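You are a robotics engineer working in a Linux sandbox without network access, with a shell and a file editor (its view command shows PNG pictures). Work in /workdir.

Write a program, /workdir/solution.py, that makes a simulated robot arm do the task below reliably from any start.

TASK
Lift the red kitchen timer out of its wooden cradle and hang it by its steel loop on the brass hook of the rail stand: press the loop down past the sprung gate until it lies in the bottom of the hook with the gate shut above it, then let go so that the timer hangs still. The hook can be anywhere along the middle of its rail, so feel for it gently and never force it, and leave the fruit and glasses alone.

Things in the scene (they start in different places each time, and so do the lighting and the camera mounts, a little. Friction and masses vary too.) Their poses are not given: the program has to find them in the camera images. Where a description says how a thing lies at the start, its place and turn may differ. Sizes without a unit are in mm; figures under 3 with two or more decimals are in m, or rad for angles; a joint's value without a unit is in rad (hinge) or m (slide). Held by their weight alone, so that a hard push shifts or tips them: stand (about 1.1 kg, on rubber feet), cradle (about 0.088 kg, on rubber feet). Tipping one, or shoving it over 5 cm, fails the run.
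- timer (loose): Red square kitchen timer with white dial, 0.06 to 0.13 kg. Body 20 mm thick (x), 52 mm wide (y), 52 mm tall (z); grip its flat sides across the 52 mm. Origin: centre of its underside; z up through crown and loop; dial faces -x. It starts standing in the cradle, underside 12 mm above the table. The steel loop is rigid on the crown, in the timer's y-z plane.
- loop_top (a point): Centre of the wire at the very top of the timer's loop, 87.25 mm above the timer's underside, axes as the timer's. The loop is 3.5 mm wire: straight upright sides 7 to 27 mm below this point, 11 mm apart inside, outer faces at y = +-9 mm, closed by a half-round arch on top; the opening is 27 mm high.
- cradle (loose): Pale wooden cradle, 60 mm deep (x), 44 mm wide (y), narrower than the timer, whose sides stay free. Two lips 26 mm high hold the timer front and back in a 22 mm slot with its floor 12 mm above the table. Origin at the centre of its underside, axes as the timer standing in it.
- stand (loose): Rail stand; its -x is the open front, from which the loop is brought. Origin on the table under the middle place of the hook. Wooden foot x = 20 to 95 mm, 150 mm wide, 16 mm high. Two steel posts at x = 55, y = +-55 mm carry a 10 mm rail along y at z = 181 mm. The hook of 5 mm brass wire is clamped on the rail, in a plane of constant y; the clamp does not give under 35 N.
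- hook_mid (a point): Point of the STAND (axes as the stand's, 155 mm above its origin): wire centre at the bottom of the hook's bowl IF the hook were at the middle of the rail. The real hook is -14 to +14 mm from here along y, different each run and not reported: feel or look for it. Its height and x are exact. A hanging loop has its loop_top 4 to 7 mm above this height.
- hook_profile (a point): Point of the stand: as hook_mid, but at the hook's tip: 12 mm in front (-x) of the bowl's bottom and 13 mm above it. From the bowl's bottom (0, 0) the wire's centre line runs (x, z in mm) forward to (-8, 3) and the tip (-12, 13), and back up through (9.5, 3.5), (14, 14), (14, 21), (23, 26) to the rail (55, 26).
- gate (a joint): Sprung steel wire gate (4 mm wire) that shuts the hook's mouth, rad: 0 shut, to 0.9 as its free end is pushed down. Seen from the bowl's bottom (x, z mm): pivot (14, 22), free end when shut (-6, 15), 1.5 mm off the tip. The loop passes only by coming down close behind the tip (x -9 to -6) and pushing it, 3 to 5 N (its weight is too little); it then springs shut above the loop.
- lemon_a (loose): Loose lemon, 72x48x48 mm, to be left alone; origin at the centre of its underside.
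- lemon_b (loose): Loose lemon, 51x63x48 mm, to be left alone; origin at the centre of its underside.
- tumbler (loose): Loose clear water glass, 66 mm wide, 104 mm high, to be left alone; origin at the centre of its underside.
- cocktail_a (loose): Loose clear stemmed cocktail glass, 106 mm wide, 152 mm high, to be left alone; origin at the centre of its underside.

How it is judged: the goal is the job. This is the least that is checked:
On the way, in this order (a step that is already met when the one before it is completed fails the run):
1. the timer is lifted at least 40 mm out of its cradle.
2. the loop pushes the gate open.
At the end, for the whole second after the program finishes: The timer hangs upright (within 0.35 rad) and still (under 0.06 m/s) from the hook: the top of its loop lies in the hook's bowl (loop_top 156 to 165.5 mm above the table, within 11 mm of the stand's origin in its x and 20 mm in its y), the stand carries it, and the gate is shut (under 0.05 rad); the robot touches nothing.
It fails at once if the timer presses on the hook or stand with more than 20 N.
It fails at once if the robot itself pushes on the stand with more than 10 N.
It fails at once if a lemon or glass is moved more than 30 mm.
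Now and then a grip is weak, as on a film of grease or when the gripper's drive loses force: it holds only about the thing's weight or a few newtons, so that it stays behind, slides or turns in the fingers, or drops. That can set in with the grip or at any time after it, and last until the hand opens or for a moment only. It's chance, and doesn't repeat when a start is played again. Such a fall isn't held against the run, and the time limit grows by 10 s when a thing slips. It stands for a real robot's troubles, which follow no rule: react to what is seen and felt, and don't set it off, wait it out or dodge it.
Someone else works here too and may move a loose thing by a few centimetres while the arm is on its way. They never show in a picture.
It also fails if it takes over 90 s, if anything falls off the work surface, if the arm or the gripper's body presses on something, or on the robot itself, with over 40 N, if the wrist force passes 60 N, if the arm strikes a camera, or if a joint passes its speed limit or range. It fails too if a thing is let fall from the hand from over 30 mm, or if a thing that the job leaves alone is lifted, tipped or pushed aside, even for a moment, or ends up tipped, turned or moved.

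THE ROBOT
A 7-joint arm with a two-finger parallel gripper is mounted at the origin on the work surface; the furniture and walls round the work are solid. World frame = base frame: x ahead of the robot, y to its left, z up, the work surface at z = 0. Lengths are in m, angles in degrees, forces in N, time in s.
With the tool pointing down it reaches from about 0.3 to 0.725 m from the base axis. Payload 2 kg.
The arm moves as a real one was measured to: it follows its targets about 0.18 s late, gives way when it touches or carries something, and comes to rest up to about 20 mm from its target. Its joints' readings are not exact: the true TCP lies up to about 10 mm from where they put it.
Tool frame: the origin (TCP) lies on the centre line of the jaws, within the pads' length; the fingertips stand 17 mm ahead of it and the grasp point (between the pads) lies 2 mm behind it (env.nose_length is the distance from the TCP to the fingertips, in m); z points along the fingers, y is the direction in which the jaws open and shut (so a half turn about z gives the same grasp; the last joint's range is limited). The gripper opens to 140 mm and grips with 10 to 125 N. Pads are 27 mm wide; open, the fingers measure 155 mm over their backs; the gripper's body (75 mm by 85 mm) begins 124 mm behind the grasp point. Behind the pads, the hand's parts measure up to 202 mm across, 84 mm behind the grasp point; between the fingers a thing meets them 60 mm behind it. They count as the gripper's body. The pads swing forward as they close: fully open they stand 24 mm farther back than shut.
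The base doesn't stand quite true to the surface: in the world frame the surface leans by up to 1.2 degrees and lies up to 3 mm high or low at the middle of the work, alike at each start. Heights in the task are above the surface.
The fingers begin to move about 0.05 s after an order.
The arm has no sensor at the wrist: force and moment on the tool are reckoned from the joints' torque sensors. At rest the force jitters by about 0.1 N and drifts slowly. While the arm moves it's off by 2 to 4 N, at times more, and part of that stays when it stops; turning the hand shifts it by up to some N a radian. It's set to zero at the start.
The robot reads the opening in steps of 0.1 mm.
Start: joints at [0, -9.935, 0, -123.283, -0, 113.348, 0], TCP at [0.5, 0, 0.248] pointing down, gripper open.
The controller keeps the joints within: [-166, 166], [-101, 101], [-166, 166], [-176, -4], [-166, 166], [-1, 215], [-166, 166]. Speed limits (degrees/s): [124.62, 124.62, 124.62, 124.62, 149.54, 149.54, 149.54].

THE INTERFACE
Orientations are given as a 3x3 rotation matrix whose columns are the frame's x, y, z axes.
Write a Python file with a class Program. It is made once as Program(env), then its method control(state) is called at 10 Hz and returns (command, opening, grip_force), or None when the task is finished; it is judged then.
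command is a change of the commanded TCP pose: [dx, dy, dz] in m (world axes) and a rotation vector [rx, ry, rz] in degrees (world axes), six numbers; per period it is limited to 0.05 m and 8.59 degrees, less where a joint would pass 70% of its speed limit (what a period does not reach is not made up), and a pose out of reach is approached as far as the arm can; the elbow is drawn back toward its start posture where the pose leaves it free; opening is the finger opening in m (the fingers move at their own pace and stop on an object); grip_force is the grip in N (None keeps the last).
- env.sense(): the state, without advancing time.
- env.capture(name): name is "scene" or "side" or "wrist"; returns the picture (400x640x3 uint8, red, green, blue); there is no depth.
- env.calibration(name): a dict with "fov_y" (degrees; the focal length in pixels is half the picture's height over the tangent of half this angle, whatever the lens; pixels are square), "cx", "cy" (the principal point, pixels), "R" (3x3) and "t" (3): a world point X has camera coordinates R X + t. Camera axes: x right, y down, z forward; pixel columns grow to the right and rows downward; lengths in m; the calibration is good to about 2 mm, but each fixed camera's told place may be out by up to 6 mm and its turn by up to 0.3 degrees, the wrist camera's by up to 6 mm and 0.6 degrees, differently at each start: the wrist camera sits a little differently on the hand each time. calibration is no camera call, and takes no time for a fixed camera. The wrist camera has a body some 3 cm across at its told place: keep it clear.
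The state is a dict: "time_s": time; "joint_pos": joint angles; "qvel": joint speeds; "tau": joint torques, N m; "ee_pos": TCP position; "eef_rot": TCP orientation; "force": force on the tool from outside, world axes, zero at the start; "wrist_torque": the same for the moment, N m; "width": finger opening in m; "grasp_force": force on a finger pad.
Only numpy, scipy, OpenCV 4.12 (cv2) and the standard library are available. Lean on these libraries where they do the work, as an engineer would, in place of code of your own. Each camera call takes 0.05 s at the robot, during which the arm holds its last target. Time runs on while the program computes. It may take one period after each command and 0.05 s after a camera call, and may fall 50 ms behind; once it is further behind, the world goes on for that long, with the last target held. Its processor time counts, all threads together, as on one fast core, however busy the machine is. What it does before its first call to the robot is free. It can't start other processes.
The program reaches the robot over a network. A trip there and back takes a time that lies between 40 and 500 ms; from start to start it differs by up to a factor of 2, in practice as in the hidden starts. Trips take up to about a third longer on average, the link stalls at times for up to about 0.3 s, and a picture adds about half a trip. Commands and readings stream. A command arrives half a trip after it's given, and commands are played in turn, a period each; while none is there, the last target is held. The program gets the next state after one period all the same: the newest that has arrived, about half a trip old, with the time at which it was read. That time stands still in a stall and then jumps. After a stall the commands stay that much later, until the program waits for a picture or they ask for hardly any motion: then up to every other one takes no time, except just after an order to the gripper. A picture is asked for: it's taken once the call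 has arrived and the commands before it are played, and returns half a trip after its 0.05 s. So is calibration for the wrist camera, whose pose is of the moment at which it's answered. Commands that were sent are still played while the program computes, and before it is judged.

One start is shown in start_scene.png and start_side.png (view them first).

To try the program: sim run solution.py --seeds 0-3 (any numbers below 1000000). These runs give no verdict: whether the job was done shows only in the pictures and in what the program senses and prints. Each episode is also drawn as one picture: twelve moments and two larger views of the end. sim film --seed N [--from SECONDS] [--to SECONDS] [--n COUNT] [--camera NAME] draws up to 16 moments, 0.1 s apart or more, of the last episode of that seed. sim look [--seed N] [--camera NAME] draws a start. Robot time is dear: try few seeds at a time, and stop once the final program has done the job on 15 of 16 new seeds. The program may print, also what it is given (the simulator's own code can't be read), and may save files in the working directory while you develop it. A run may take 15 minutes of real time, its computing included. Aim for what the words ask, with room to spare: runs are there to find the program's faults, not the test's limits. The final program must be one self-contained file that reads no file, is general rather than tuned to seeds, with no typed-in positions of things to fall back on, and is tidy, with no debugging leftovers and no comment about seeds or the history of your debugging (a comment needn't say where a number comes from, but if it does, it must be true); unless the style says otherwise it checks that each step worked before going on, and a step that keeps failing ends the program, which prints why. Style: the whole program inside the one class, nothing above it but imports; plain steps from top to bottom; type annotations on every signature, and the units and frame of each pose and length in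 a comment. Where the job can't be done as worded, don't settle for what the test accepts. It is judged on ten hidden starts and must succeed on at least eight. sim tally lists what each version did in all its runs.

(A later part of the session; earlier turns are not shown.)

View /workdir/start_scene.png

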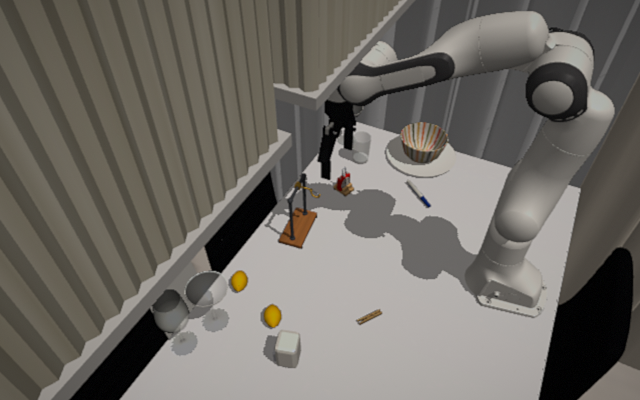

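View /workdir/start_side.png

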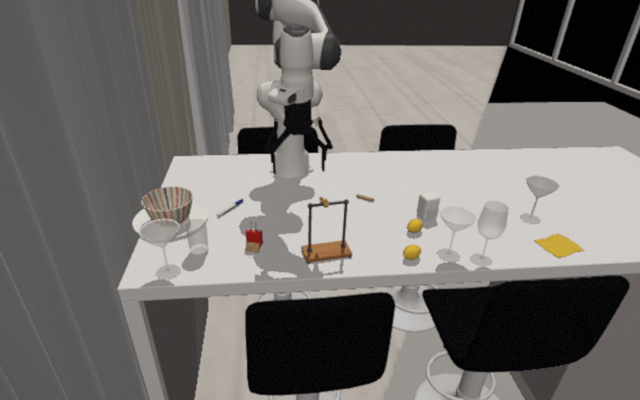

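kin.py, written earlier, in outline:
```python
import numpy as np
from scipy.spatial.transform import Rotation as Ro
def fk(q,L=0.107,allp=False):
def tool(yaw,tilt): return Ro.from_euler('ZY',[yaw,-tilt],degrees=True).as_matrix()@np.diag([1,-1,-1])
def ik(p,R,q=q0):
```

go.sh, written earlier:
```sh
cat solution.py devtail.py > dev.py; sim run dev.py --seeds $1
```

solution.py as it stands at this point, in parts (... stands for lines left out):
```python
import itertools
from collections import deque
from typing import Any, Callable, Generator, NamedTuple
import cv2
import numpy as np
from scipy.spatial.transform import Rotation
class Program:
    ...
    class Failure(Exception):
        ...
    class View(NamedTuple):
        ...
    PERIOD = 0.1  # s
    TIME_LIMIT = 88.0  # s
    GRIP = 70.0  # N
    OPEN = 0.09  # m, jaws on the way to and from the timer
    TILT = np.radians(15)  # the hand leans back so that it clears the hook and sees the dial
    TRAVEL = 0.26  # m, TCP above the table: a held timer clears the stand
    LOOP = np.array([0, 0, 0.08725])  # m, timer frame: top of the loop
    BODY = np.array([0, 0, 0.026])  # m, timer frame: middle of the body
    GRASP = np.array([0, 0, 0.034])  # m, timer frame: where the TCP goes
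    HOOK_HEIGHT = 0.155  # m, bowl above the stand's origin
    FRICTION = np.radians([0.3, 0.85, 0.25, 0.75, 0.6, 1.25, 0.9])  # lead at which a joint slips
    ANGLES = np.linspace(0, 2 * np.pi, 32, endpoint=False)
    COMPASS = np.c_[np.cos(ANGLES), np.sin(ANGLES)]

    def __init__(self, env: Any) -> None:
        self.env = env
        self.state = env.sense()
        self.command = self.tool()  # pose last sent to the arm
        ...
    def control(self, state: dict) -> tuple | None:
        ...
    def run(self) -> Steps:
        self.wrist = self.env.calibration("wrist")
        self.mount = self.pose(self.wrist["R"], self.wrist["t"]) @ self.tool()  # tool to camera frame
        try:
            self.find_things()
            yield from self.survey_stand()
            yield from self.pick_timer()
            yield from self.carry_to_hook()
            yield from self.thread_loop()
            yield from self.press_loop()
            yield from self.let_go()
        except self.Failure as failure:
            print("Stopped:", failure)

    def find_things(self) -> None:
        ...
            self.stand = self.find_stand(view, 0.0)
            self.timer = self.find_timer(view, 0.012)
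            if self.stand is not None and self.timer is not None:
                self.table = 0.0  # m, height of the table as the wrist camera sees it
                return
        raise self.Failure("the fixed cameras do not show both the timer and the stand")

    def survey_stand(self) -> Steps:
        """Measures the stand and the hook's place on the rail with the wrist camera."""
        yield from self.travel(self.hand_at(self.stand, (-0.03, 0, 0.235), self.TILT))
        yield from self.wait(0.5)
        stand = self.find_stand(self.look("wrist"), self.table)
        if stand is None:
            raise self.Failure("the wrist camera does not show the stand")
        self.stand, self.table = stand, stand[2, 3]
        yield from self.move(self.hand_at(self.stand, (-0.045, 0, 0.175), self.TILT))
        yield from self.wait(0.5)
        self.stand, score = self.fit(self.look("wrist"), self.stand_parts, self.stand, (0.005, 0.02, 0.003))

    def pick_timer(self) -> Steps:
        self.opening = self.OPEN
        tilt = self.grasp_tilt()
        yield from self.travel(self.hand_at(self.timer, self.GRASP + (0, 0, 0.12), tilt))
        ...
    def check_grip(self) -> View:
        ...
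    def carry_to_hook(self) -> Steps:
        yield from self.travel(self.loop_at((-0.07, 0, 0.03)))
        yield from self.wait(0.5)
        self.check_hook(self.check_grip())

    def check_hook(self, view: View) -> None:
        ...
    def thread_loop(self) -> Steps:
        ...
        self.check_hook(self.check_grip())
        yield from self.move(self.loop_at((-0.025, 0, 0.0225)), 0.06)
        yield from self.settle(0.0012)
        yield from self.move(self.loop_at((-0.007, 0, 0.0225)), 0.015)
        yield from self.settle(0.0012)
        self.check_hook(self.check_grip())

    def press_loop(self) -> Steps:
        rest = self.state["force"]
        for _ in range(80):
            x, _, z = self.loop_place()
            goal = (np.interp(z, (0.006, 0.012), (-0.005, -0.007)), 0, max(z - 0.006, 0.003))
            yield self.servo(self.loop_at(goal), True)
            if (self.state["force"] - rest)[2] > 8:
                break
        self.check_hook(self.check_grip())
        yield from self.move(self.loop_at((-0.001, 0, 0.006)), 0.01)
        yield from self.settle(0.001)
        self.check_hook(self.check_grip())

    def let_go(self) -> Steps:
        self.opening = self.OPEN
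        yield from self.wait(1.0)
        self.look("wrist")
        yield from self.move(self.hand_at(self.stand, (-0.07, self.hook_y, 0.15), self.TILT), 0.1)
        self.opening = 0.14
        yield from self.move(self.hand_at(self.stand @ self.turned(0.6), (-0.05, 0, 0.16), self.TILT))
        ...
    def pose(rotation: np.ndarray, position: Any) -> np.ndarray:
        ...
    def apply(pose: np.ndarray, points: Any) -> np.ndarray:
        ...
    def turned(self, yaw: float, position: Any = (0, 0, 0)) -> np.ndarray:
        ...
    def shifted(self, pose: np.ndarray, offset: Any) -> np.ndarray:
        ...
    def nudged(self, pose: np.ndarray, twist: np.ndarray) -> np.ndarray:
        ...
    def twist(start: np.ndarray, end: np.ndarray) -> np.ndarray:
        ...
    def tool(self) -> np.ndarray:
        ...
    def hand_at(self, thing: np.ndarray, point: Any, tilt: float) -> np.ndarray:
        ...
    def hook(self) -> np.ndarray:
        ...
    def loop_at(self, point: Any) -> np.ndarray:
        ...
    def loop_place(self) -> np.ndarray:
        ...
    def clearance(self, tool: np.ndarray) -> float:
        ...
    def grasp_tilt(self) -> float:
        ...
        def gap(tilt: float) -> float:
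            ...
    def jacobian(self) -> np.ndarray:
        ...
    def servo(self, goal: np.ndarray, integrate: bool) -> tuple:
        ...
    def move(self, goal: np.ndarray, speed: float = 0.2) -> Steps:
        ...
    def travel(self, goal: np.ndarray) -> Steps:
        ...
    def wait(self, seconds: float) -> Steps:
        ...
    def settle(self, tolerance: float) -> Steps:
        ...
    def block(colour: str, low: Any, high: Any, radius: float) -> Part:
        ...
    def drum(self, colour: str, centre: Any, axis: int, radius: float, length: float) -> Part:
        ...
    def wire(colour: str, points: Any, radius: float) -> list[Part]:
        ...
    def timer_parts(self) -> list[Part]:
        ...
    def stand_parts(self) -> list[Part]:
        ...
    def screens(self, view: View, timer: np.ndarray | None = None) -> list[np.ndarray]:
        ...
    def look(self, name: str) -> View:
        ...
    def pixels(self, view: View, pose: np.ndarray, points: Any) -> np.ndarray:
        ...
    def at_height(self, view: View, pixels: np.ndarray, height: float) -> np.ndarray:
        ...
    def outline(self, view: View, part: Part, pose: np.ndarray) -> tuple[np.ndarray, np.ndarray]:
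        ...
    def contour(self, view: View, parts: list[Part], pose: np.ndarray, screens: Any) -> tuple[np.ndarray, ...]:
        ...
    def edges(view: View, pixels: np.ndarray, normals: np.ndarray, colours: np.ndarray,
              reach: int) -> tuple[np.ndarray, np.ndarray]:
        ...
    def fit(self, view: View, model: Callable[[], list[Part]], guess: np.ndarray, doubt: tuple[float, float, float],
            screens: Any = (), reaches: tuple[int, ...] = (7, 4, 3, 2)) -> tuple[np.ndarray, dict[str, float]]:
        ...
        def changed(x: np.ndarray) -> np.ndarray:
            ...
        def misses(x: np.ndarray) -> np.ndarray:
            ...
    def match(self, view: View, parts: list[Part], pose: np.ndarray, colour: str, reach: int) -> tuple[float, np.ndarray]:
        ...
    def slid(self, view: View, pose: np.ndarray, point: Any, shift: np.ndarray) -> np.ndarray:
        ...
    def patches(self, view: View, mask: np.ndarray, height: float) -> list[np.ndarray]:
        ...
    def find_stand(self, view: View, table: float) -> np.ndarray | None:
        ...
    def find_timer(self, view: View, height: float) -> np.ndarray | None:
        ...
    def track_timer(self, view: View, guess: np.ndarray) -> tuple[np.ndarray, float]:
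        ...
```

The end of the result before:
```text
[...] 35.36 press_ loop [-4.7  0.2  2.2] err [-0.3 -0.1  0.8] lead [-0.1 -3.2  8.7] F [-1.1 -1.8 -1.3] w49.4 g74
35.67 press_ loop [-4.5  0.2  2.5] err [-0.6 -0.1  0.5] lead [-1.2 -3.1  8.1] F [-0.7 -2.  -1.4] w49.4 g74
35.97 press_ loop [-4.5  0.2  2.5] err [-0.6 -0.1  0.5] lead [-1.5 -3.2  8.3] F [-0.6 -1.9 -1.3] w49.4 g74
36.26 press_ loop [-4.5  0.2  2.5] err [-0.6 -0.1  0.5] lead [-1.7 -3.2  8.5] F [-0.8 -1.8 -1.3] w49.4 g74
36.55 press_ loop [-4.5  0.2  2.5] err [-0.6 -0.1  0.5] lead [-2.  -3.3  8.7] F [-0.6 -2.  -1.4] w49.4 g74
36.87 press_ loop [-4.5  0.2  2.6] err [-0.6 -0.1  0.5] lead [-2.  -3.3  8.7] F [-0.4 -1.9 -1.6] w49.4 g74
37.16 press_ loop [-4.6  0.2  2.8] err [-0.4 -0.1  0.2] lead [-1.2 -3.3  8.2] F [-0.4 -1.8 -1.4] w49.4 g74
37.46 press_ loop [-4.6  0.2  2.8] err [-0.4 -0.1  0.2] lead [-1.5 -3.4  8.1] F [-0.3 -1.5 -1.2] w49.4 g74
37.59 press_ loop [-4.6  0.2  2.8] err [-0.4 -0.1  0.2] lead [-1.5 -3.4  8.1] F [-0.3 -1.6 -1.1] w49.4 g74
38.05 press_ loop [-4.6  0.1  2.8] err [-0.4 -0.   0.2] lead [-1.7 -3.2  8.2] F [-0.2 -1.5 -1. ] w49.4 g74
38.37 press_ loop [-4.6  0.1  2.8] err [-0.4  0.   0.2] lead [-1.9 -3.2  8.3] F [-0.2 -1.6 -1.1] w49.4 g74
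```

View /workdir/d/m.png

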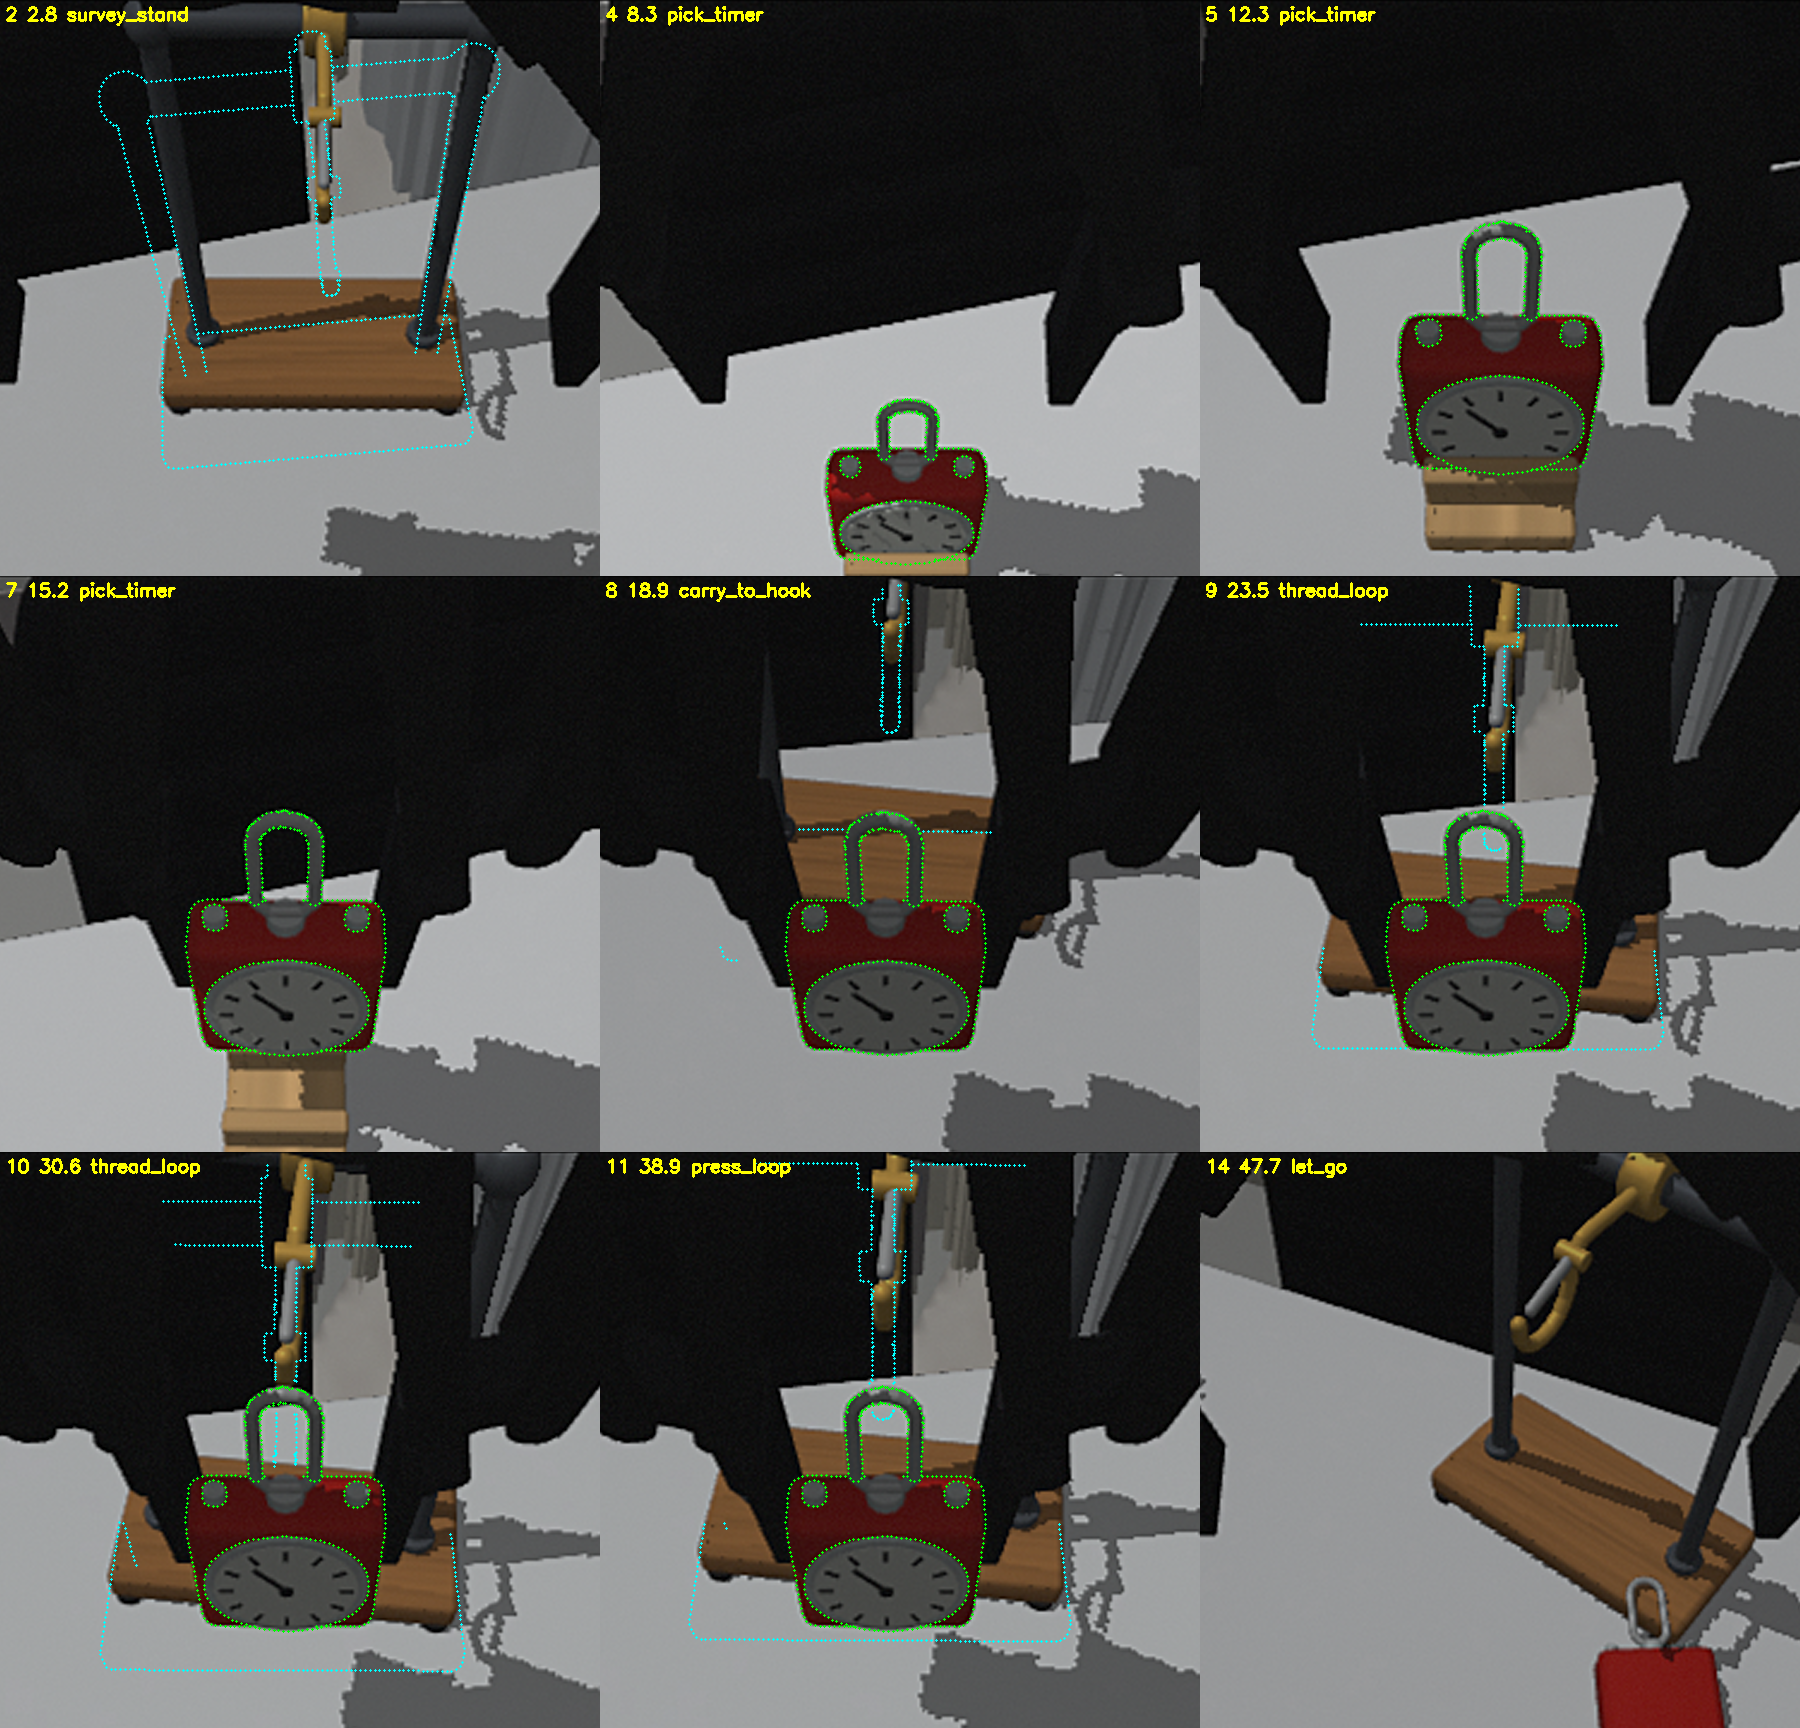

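```bash
cd /workdir; cat > dyn3.py <<'E'
import pickle,numpy as np,sys
from kin import *
from scipy.optimize import least_squares
np.set_printoptions(precision=2,suppress=True,linewidth=200)
log,pics,fits=pickle.load(open('d/run_1102.pk','rb'))
def jac(q,LL):
    T,Ts=fk(q,LL,True)
    return T,np.array([np.r_[np.cross(t[:3,2],T[:3,3]-t[:3,3]),t[:3,2]] for t in Ts]).T
def ik2(C,q):
    q=q.copy()
    for i in range(4):
        T,J=jac(q,L)
        q+=np.degrees(np.linalg.pinv(J)@np.r_[C[:3,3]-T[:3,3],Ro.from_matrix(C[:3,:3]@T[:3,:3].T).as_rotvec()])
    return q
for st,ph,c,g,tr,lp in log:
    if 26<st['time_s']<30:
        q=st['joint_pos'];G=ik2(g,q);print('%.2f'%st['time_s'],'q-goal',q-G,'cmd-goal',ik2(c,q)-G,st['qvel'].round(1)[[1,3,5]])
E
python3 dyn3.py
```

```text
26.10 q-goal [-0.04 -2.28  0.01 -2.52 -0.11  0.27  0.11] cmd-goal [ 0.32  0.36 -0.35  0.71  1.22 -0.32 -1.33] [ 3.8  3.9 -0. ]
26.21 q-goal [-0.01 -1.9  -0.01 -2.13 -0.04  0.28  0.  ] cmd-goal [ 0.25  0.53 -0.3   0.88  1.11 -0.42 -1.06] [ 4.5  4.5 -0.1]
26.31 q-goal [ 0.01 -1.45 -0.01 -1.67  0.    0.28 -0.06] cmd-goal [ 0.2   0.53 -0.26  0.88  1.05 -0.46 -0.92] [ 4.7  4.5 -0. ]
26.40 q-goal [ 0.01 -1.02 -0.   -1.26 -0.    0.28 -0.05] cmd-goal [ 0.19  0.53 -0.26  0.88  1.05 -0.48 -0.94] [ 4.5  4.3 -0.2]
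26.51 q-goal [ 0.01 -0.57 -0.   -0.84 -0.01  0.28 -0.04] cmd-goal [ 0.18  0.53 -0.25  0.88  1.08 -0.5  -0.96] [3.7 3.6 0. ]
26.60 q-goal [-0.   -0.26 -0.01 -0.56 -0.02  0.28 -0.04] cmd-goal [ 0.18  0.54 -0.24  0.88  1.1  -0.49 -0.98] [3.  2.5 0. ]
26.70 q-goal [-0.02 -0.05 -0.02 -0.38 -0.03  0.28 -0.03] cmd-goal [ 0.19  0.14 -0.22  0.93  1.12 -0.52 -0.99] [1.5 1.  0.1]
26.81 q-goal [-0.03  0.05 -0.03 -0.32 -0.04  0.28 -0.02] cmd-goal [ 0.2  -0.07 -0.2   0.98  1.13 -0.55 -1.  ] [0.5 0.3 0. ]
26.91 q-goal [-0.04  0.06 -0.03 -0.32 -0.05  0.28 -0.02] cmd-goal [ 0.21 -0.1  -0.2   1.02  1.14 -0.58 -1.01] [-0.1  0.   0.1]
26.99 q-goal [-0.03  0.06 -0.03 -0.3  -0.05  0.28 -0.02] cmd-goal [ 0.21 -0.11 -0.2   1.06  1.15 -0.61 -1.01] [ 0.1  0.4 -0.1]
27.11 q-goal [-0.02  0.06 -0.01 -0.16 -0.06  0.28 -0.01] cmd-goal [ 0.2  -0.12 -0.21  0.88  1.17 -0.65 -1.01] [-0.   1.9  0.1]
27.19 q-goal [-0.01  0.06 -0.    0.01 -0.06  0.28 -0.01] cmd-goal [ 0.2  -0.12 -0.22  0.53  1.18 -0.68 -1.02] [-0.1  2.   0. ]
27.30 q-goal [ 0.    0.06  0.01  0.17 -0.06  0.28 -0.01] cmd-goal [ 0.19 -0.13 -0.23  0.15  1.18 -0.71 -1.02] [ 0.1  1.1 -0. ]
27.40 q-goal [ 0.01  0.06  0.01  0.23 -0.05  0.28 -0.  ] cmd-goal [ 0.18 -0.13 -0.24  0.01  1.17 -0.74 -1.03] [-0.  -0.2 -0. ]
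27.50 q-goal [ 0.    0.06  0.01  0.23 -0.04  0.28 -0.  ] cmd-goal [ 0.18 -0.13 -0.23 -0.02  1.17 -0.77 -1.04] [ 0.2 -0.1 -0.1]
27.60 q-goal [-0.01  0.06 -0.    0.21 -0.04  0.27  0.  ] cmd-goal [ 0.19 -0.14 -0.23 -0.01  1.17 -0.77 -1.04] [-0.1 -0.7 -0.5]
27.70 q-goal [-0.02  0.06 -0.01  0.07 -0.04  0.22  0.  ] cmd-goal [ 0.2  -0.15 -0.22  0.29  1.17 -0.63 -1.05] [ 0.  -1.9 -0.2]
27.81 q-goal [-0.03  0.07 -0.02 -0.16 -0.04  0.21  0.01] cmd-goal [ 0.21 -0.17 -0.21  0.79  1.18 -0.64 -1.06] [ 0.1 -1.8  0. ]
27.90 q-goal [-0.03  0.07 -0.02 -0.28 -0.05  0.21  0.01] cmd-goal [ 0.22 -0.18 -0.21  1.02  1.19 -0.66 -1.06] [-0.  -0.8 -0.1]
28.01 q-goal [-0.02  0.07 -0.01 -0.32 -0.05  0.21  0.01] cmd-goal [ 0.22 -0.18 -0.21  1.06  1.2  -0.68 -1.07] [ 0.1  0.1 -0.2]
28.10 q-goal [-0.01  0.07 -0.   -0.3  -0.05  0.21  0.01] cmd-goal [ 0.21 -0.19 -0.22  1.1   1.21 -0.7  -1.08] [-0.1  0.5 -0.1]
28.21 q-goal [ 0.    0.07  0.01 -0.15 -0.04  0.21  0.02] cmd-goal [ 0.2  -0.2  -0.23  0.9   1.2  -0.73 -1.08] [0.  2.3 0.1]
28.30 q-goal [ 0.01  0.07  0.02  0.08 -0.03  0.21  0.02] cmd-goal [ 0.19 -0.21 -0.24  0.4   1.18 -0.76 -1.09] [-0.2  2.4  0. ]
28.36 q-goal [ 0.01  0.07  0.02  0.2  -0.02  0.21  0.02] cmd-goal [ 0.19 -0.22 -0.24  0.13  1.17 -0.77 -1.1 ] [ 0.1  1.8 -0. ]
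28.50 q-goal [ 0.    0.07  0.01  0.33 -0.01  0.21  0.02] cmd-goal [ 0.19 -0.22 -0.23 -0.02  1.16 -0.8  -1.11] [ 0.  -0.1 -0.2]
28.61 q-goal [-0.01  0.07 -0.    0.33 -0.02  0.21  0.02] cmd-goal [ 0.2  -0.23 -0.23 -0.07  1.17 -0.83 -1.12] [-0.  -0.1  0.3]
28.71 q-goal [-0.02  0.07 -0.01  0.26 -0.02  0.2   0.03] cmd-goal [ 0.21 -0.23 -0.22 -0.1   1.17 -0.79 -1.13] [-0.1 -1.4 -0.3]
28.80 q-goal [-0.02  0.07 -0.01  0.08 -0.02  0.18  0.03] cmd-goal [ 0.22 -0.24 -0.22  0.24  1.18 -0.76 -1.13] [ 0.  -2.1 -0.1]
28.90 q-goal [-0.02  0.07 -0.01 -0.14 -0.03  0.18  0.03] cmd-goal [ 0.22 -0.24 -0.22  0.73  1.19 -0.77 -1.14] [ 0.1 -2.  -0. ]
29.00 q-goal [-0.01  0.07  0.   -0.28 -0.03  0.18  0.03] cmd-goal [ 0.21 -0.24 -0.23  1.    1.2  -0.79 -1.15] [ 0.1 -0.9 -0. ]
29.11 q-goal [ 0.    0.07  0.01 -0.32 -0.03  0.18  0.03] cmd-goal [ 0.2  -0.24 -0.24  1.05  1.2  -0.81 -1.15] [ 0.  -0.   0.1]
29.21 q-goal [ 0.01  0.07  0.02 -0.31 -0.03  0.18  0.04] cmd-goal [ 0.2  -0.25 -0.24  1.09  1.21 -0.83 -1.16] [-0.1  0.5 -0.1]
29.30 q-goal [ 0.01  0.07  0.02 -0.18 -0.04  0.18  0.04] cmd-goal [ 0.2  -0.26 -0.25  0.97  1.22 -0.85 -1.17] [0.  2.1 0.1]
29.40 q-goal [ 0.    0.07  0.01  0.06 -0.04  0.18  0.04] cmd-goal [ 0.2  -0.28 -0.25  0.44  1.22 -0.87 -1.18] [0.1 2.4 0. ]
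29.50 q-goal [-0.01  0.07  0.01  0.26 -0.04  0.18  0.04] cmd-goal [ 0.21 -0.28 -0.24  0.01  1.22 -0.89 -1.18] [-0.1  1.4  0.1]
29.59 q-goal [-0.02  0.07 -0.    0.33 -0.03  0.18  0.04] cmd-goal [ 0.22 -0.29 -0.23 -0.03  1.22 -0.91 -1.19] [ 0.1  0.2 -0. ]
29.70 q-goal [-0.02  0.07 -0.01  0.34 -0.03  0.18  0.04] cmd-goal [ 0.22 -0.29 -0.23 -0.08  1.22 -0.93 -1.2 ] [-0. -0. -0.]
29.81 q-goal [-0.02  0.07 -0.01  0.28 -0.03  0.12  0.04] cmd-goal [ 0.23 -0.3  -0.23 -0.12  1.23 -0.74 -1.22] [ 0.  -1.4 -0.9]
29.91 q-goal [-0.01  0.07  0.    0.05 -0.03  0.07  0.05] cmd-goal [ 0.23 -0.31 -0.24  0.29  1.24 -0.58 -1.23] [-0.  -2.6 -0.1]
```

```bash
cd /workdir; cat > servo.py <<'E'
import numpy as np,itertools
from kin import *
from multiprocessing import Pool
def jac(q,LL=L):
    T,Ts=fk(np.degrees(q),LL,True)
    return T,np.array([np.r_[np.cross(t[:3,2],T[:3,3]-t[:3,3]),t[:3,2]] for t in Ts]).T
F=np.array([.4,.9,.4,.7,.55,.68,.29]);Kq=np.array([40,30,50,25,35,25,10.])
Q=np.radians(ik(np.array([.5,.1,.13]),tool(10,15)))
T0,J=jac(Q);Jf=jac(Q,.107)[1];K=np.diag(Kq)+Jf.T@np.diag([400]*3+[15]*3)@Jf;Dm=np.diag([4,6,5,5,3,2,1.])+Jf.T@np.diag([37]*3+[2]*3)@Jf
M=np.diag([1,1.2,1,.7,.15,.15,.1]);Ji=np.linalg.pinv(J);C=J@np.linalg.inv(K);h=.02;A=M/h+Dm+K*h
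def run(seed,ki,fb,eps,ks):
    g=np.random.default_rng(seed)
    fr=F*g.uniform(.7,1.3,7);bias=np.array([0,-1.3,0,1,0,.3,0])+g.normal(0,.15,7)*fr
    dl=g.integers(3,5);hist=[np.zeros(6)]*dl;u=C@bias;ts=[];es=[];ref=np.zeros(6);dq=np.zeros(7);v=np.zeros(7)
    for m in range(6):
        ref=ref+np.r_[g.normal(0,[.01,.002][m%2],3),0,0,0];ok=0;pos=[]
        for t in range(50):
            e=ref-hist[-dl];s=np.clip(Ji@e/np.radians(eps),-1,1)
            if t>=dl+2: u+=.1*ki*e+.1*ks*C@(F*s)
            qc=Ji@(ref+u+C@(fb*F*s))
            for k in range(5):
                b=K@(qc-dq)-bias+M@v/h
                for it in range(3):
                    for j in range(7):
                        r=b[j]-A[j]@v+A[j,j]*v[j];v[j]=(r-min(max(r,-fr[j]),fr[j]))/A[j,j]
                dq=dq+h*v
            hist.append(J@dq)
            ok=ok+1 if np.linalg.norm(e[:3])<.0012 else 0
            if ok>=2:break
        ts.append(t);es.append(np.linalg.norm((ref-J@dq)[:3])*1e3)
    return ts,es
def ev(par):
    r=np.array([run(s,*par) for s in range(14)]);return (r[:,0].mean().round(1),np.percentile(r[:,0],90).round(),r[:,1].mean().round(2),np.percentile(r[:,1],95).round(2),par)
if __name__=='__main__':
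    print(np.round(C@J.T*1e3,2)[:3,:3])
    R=Pool(4).map(ev,list(itertools.product((.8,1.3),(0,.4,.6,.8),(.08,.15,.3),(0,.3))))
    for r in sorted(R):print(*r)
E
OMP_NUM_THREADS=1 python3 servo.py
```

```text
[[2.72 0.08 1.36]
 [0.08 2.55 0.22]
 [1.36 0.22 2.23]]
11.1 18.0 0.64 1.22 (1.3, 0.8, 0.08, 0)
11.5 19.0 0.73 1.14 (1.3, 0.8, 0.15, 0)
11.5 20.0 0.66 1.14 (0.8, 0.8, 0.08, 0.3)
11.8 18.0 0.79 1.43 (1.3, 0.8, 0.08, 0.3)
11.8 22.0 0.75 1.13 (0.8, 0.8, 0.08, 0)
12.0 20.0 0.75 1.3 (1.3, 0.8, 0.15, 0.3)
12.0 24.0 0.81 1.11 (0.8, 0.8, 0.15, 0)
12.2 21.0 0.76 1.17 (0.8, 0.8, 0.15, 0.3)
13.9 23.0 0.76 1.34 (1.3, 0.6, 0.08, 0.3)
14.1 22.0 0.84 1.24 (1.3, 0.8, 0.3, 0.3)
14.1 23.0 0.64 1.25 (0.8, 0.6, 0.08, 0.3)
14.8 22.0 0.79 1.41 (1.3, 0.6, 0.15, 0.3)
14.8 24.0 0.7 1.2 (0.8, 0.6, 0.15, 0.3)
14.9 27.0 0.89 1.44 (0.8, 0.8, 0.3, 0.3)
15.0 25.0 0.61 1.13 (1.3, 0.6, 0.08, 0)
15.2 25.0 0.71 1.15 (1.3, 0.6, 0.15, 0)
15.9 30.0 0.78 1.14 (0.8, 0.6, 0.08, 0)
16.2 29.0 0.87 1.18 (1.3, 0.8, 0.3, 0)
16.3 25.0 0.7 1.09 (1.3, 0.6, 0.3, 0.3)
16.8 28.0 0.84 1.21 (1.3, 0.6, 0.3, 0)
16.9 27.0 0.88 1.56 (1.3, 0.4, 0.15, 0.3)
16.9 29.0 0.88 1.56 (1.3, 0.4, 0.08, 0.3)
17.2 26.0 0.75 1.29 (1.3, 0.4, 0.3, 0.3)
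17.3 33.0 0.86 1.19 (0.8, 0.6, 0.15, 0)
17.8 34.0 0.64 1.17 (1.3, 0.4, 0.08, 0)
18.0 31.0 0.65 1.26 (0.8, 0.4, 0.08, 0.3)
18.0 31.0 0.75 1.13 (1.3, 0.4, 0.3, 0)
18.1 28.0 0.7 1.31 (0.8, 0.4, 0.15, 0.3)
18.2 28.0 0.85 1.16 (0.8, 0.6, 0.3, 0.3)
18.5 34.0 0.69 1.17 (1.3, 0.4, 0.15, 0)
19.0 32.0 0.8 1.29 (0.8, 0.4, 0.3, 0.3)
20.4 37.0 0.76 1.16 (0.8, 0.4, 0.08, 0)
21.3 41.0 0.8 1.22 (0.8, 0.4, 0.15, 0)
21.9 43.0 0.79 1.4 (1.3, 0, 0.08, 0)
21.9 43.0 0.79 1.4 (1.3, 0, 0.15, 0)
21.9 43.0 0.79 1.4 (1.3, 0, 0.3, 0)
22.0 40.0 1.13 2.02 (1.3, 0, 0.08, 0.3)
22.3 40.0 0.8 1.34 (0.8, 0, 0.3, 0.3)
22.3 40.0 1.14 2.01 (1.3, 0, 0.15, 0.3)
22.6 39.0 0.77 1.23 (0.8, 0, 0.15, 0.3)
22.8 39.0 0.77 1.37 (0.8, 0, 0.08, 0.3)
23.1 46.0 0.99 1.19 (0.8, 0.8, 0.3, 0)
23.3 45.0 0.91 1.25 (0.8, 0.4, 0.3, 0)
23.5 42.0 1.05 1.82 (1.3, 0, 0.3, 0.3)
23.9 46.0 0.96 1.19 (0.8, 0.6, 0.3, 0)
26.0 49.0 0.88 1.76 (0.8, 0, 0.08, 0)
26.0 49.0 0.88 1.76 (0.8, 0, 0.15, 0)
26.0 49.0 0.88 1.76 (0.8, 0, 0.3, 0)
```

```bash
cd /workdir; python3 - <<'E'
import re
s=open('solution.py').read()
def sub(name,new):
    global s
    m=re.search(r'    def %s\(.*?(?=\n    def |\n    @|\n    # ---)'%name,s,re.S); assert m,name
    s=s[:m.start()]+new.strip('\n')+'\n'+s[m.end():]
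s=s.replace('''    FRICTION = np.radians([0.3, 0.85, 0.25, 0.75, 0.6, 1.25, 0.9])  # lead at which a joint slips
''','''    FRICTION = np.array([0.4, 0.9, 0.4, 0.7, 0.55, 0.68, 0.29])  # N m, dry friction of each joint
    JOINT_SPRING = np.diag([40, 30, 50, 25, 35, 25, 10])  # N m/rad
    FLANGE_SPRING = np.diag([400, 400, 400, 15, 15, 15])  # N/m and N m/rad, in parallel with the joints'
''').replace("0, 0.034])","0, 0.032])")
sub('jacobian','''
    def jacobian(self, point: np.ndarray) -> np.ndarray:
        """Twist, world axes, of a world point fixed to the hand, per rad of each joint."""
        links = zip((0, 0, 0, 0.0825, -0.0825, 0, 0.088), (0.333, 0, 0.316, 0, 0.384, 0, 0),
                    (0, -90, 90, 90, -90, 90, 90), self.state["joint_pos"])  # Denavit-Hartenberg: m, degrees
        frame, columns = np.eye(4), []
        for a, d, alpha, angle in links:
            turn = Rotation.from_euler("XZ", (alpha, angle), degrees=True).as_matrix()
            frame = frame @ self.pose(turn, turn[:, 2] * d + (a, 0, 0))
            columns.append(np.r_[np.cross(frame[:3, 2], point - frame[:3, 3]), frame[:3, 2]])
        return np.array(columns).T
''')
sub('servo','''
    def servo(self, goal: np.ndarray, integrate: bool, push: Any = (0, 0, 0)) -> tuple:
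        """One command towards a TCP pose, led so that the soft arm beats its friction and pushes (N, world axes)."""
        self.goals.append(goal)
        tool = self.tool()
        if integrate:
            bound = np.repeat([0.025, 0.06], 3)
            self.trim = np.clip(self.trim + min(self.elapsed, 0.15) * self.twist(tool, self.goals[0]), -bound, bound)
        at_tcp, at_flange = self.jacobian(tool[:3, 3]), self.jacobian(self.apply(tool, (0, 0, -0.227)))
        joint_error = np.linalg.pinv(at_tcp, 0.01) @ self.twist(tool, goal)
        torque = 0.7 * self.FRICTION * np.clip(joint_error / np.radians(0.12), -1, 1) + push @ at_tcp[:3]
        lead = at_tcp @ np.linalg.solve(self.JOINT_SPRING + at_flange.T @ self.FLANGE_SPRING @ at_flange, torque)
        step = self.twist(self.command, self.nudged(goal, self.trim + lead))
        step /= max(1, np.linalg.norm(step[:3]) / 0.04, np.linalg.norm(step[3:]) / 0.12)
        self.command = self.nudged(self.command, step)
        return np.r_[step[:3], np.degrees(step[3:])], self.opening, self.GRIP
''')
sub('survey_stand','''
    def survey_stand(self) -> Steps:
        """Measures the stand and the hook's place on the rail with the wrist camera."""
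        for point in ((-0.03, 0, 0.235), (-0.045, 0, 0.185)):
            yield from self.move(self.hand_at(self.stand, point, self.TILT))
            yield from self.wait(0.5)
            stand = self.find_stand(self.look("wrist"), self.table)
            if stand is None:
                raise self.Failure("the wrist camera does not show the stand")
            self.stand, self.table = stand, stand[2, 3]
''')
sub('press_loop','''
    def press_loop(self) -> Steps:
        rest = self.state["force"]
        for k in range(60):
            x, _, z = self.loop_place()
            goal = (np.interp(z, (0.006, 0.012), (-0.005, -0.007)), 0, z - 0.001)
            push = min(0.2 * k, 8)
            yield self.servo(self.loop_at(goal), True, (0, 0, -push))
            if (self.state["force"] - rest)[2] > 8:
                break
        self.check_hook(self.check_grip())
        yield from self.move(self.loop_at((-0.001, 0, 0.006)), 0.01)
        yield from self.settle(0.001)
        self.check_hook(self.check_grip())
''')
s=s.replace("(-0.07, 0, 0.03)","(-0.06, 0, 0.04)")
open('solution.py','w').write(s)
E
sh go.sh 2-3
```

```text
seed 2: ran (41.53 s, 0.1 s of it while the program computed)
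  peaks (forces smoothed over 0.04 s; joint_speed as a share of its limit): {'wrist_N': 5.46, 'joint_speed': 0.47}; upsets: ['stand was moved 19 mm at 2.1 s']
  printed:
    KEY 1102
      0.3 #0 stand [536.6 -88.1 142. ] [ -0.1  -0.3 -14.6] hy -2.1 br0.81 st0.98 wo1.00  w140.0 g0
    >> 0.3 survey_stand
      1.7 #1 stand [553.3 -89.1 166.4] [  0.2   0.3 -16.1] hy -1.9 br0.86 st0.97 wo1.00  w140.0 g0
      2.7 #2 stand [569.6 -98.6 166.5] [  0.2   0.3 -16.1] hy -1.8 br0.87 st0.97 wo1.00  w140.0 g0
    >> 2.7 pick_timer
      5.8 #3 timer [607.  159.  106.9] [  0.2   0.7 -15. ] hy -1.8 re0.77 st0.90 wh0.73  w90.0 g0
      7.7 #4 timer [606.3 156.3 106.4] [  0.5   1.  -15.1] hy -1.8 re0.82 st0.91 wh0.74  w90.0 g0
      9.4 #5 timer [605.5 156.1 107.3] [  0.5   1.1 -15. ] hy -1.8 re0.80 st0.87 wh0.76  w90.0 g0
      10.9 #6 timer [ 15.3  -2.1 -55. ] [-179.7  -16.     0.2] hy -1.8 re0.80 st0.90 wh0.80 [-35.8 254.4 -60.2] w51.7 g11
      12.3 #7 timer [ 16.8  -2.2 -52.4] [-179.7  -17.9    0.1] hy -1.8 re0.96 st0.91 wh0.87 [-32.5 256.4   1.8] w49.9 g74
    >> 12.3 carry_to_hook
      15.9 #8 timer [ 16.9  -2.2 -52.1] [-179.7  -18.     0.2] hy -1.8 re0.96 st0.80 wh0.86 [-60.4   0.9  35.9] w49.9 g75
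      15.9 #8 stand [571.2 -97.2 168.3] [  0.4   0.1 -16. ] hy -1.9 br0.83 wo0.98 [-60.2   1.   35.7] w49.9 g75
    >> 15.9 thread_loop
      18.3 #9 timer [ 16.9  -2.2 -52.2] [-179.7  -18.     0.3] hy -1.9 re0.96 st0.82 wh0.87 [-25.7   0.   22.4] w49.9 g75
      18.3 #9 stand [569.3 -97.9 166.8] [  0.2   0.4 -16. ] hy -1.9 br0.87 st0.70 wo1.00 [-25.7   0.   22.4] w49.9 g75
      25.0 #10 timer [ 16.6  -2.1 -52.4] [-179.7  -17.7    0.2] hy -1.9 re0.96 st0.82 wh0.92 [-6.3  0.  22.5] w49.9 g75
      25.0 #10 stand [569.7 -98.  166.5] [  0.2   0.5 -16.1] hy -1.8 br0.87 st0.73 wo1.00 [-6.6 -0.1 22.6] w49.9 g75
    >> 25.0 press_loop
      31.4 #11 timer [ 16.6  -2.1 -52.4] [-179.7  -17.8    0.2] hy -1.8 re0.96 st0.79 wh0.95 [-4.   0.1  1.1] w49.9 g75
      31.4 #11 stand [568.4 -97.7 164.3] [  0.2  -0.1 -16. ] hy -1.8 br0.80 wo1.00 [-3.9  0.1  1.1] w49.9 g75
      36.0 #12 timer [ 16.6  -2.2 -52.2] [-179.7  -17.8    0.2] hy -1.8 re0.96 st0.77 wh0.90 [-0.8  0.2  6.6] w49.9 g75
      36.0 #12 stand [569.2 -98.  166.5] [  0.2   0.3 -16. ] hy -1.9 br0.82 st1.00 wo1.00 [-0.8  0.2  6.4] w49.9 g75
    >> 36.0 let_go
seed 3: ran (37.43 s, 0.3 s of it while the program computed)
  peaks (forces smoothed over 0.04 s; joint_speed as a share of its limit): {'wrist_N': 5.0, 'joint_speed': 0.43}; upsets: ['stand was moved 25 mm at 0.9 s']
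  printed:
    KEY 1102
      0.3 #0 stand [414.4 150.4 146.8] [ -0.5  -0.8 -12.1] hy -1.4 br0.90 st0.97 wo0.98  w140.0 g0
    >> 0.3 survey_stand
      2.1 #1 stand [419.1 166.8 169.7] [  0.3   0.4 -12.3] hy -1.8 br0.88 st0.98 wo1.00  w140.0 g0
      3.1 #2 stand [419.5 165.2 170. ] [ -0.2   0.1 -12.4] hy -2.0 br0.83 st0.96 wo0.99  w140.0 g0
    >> 3.1 pick_timer
      6.5 #3 timer [563.7 -89.5 111.1] [-0.3  0.2  4.1] hy -2.0 re0.82 st0.95 wh0.73  w90.0 g0
      8.2 #4 timer [563.4 -89.1 109.4] [-0.4  0.6  4.3] hy -2.0 re0.81 st0.83 wh0.74  w90.0 g0
      9.8 #5 timer [563.1 -88.7 110.3] [-0.5  1.   4.2] hy -2.0 re0.82 st0.91 wh0.75  w90.0 g0
      11.2 #6 timer [ 15.7  -1.7 -52.1] [179.6 -16.3  -0.1] hy -2.0 re0.79 st0.91 wh0.77 [ 194.9 -217.   -60.3] w49.8 g71
      12.6 #7 timer [ 15.5  -1.7 -52.3] [179.6 -16.   -0.1] hy -2.0 re0.96 st0.93 wh0.86 [ 197.2 -215.    -1.9] w49.8 g71
    >> 12.6 carry_to_hook
      16.6 #8 timer [ 15.5  -1.6 -52.5] [179.5 -15.9   0.2] hy -2.0 re0.95 st0.92 wh0.86 [-59.5  -4.   35. ] w49.8 g71
      16.6 #8 stand [418.8 167.4 169.8] [ -0.3   0.1 -12.3] hy -2.0 br0.83 st0.37 wo1.00 [-59.5  -4.   35.1] w49.8 g71
    >> 16.6 thread_loop
      19.7 #9 timer [ 15.6  -1.6 -52.3] [179.5 -16.    0.2] hy -2.0 re0.95 st0.85 wh0.87 [-24.4  -1.5  22.7] w49.8 g71
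      19.7 #9 stand [419.  166.7 168.7] [ -0.1   0.4 -12.3] hy -2.1 br0.76 st0.04 wo0.99 [-24.2  -1.4  22.6] w49.8 g71
      22.5 #10 timer [ 15.4  -1.6 -52.5] [179.5 -15.8   0.1] hy -2.1 re0.95 st0.86 wh0.92 [-7.5  1.5 22. ] w49.8 g71
      22.5 #10 stand [418.7 167.6 168.8] [ -0.    0.5 -12.3] hy -2.1 br0.78 st0.73 wo0.99 [-7.7  1.5 22.2] w49.8 g71
    >> 22.5 press_loop
      28.8 #11 timer [ 15.5  -1.6 -52.5] [179.5 -15.9   0.3] hy -2.1 re0.95 st0.78 wh0.92 [-4.2  0.2  0.6] w49.8 g72
      28.8 #11 stand [417.4 167.5 166.2] [ -0.1  -0.3 -12.3] hy -2.1 br0.74 wo1.00 [-4.1  0.1  0.7] w49.8 g72
      32.2 #12 timer [ 15.4  -1.6 -52.4] [179.6 -15.8   0.1] hy -2.1 re0.93 st0.80 wh0.94 [-0.9  0.5  6.5] w49.8 g71
      32.2 #12 stand [418.3 167.5 168.6] [ -0.    0.4 -12.4] hy -2.1 br0.75 wo1.00 [-0.9  0.6  6.5] w49.8 g71
    >> 32.2 let_go
seed 2 drawn, picture: /workdir/pics/film_5_2.png
seed 3 drawn, picture: /workdir/pics/film_5_3.png
2 run
```

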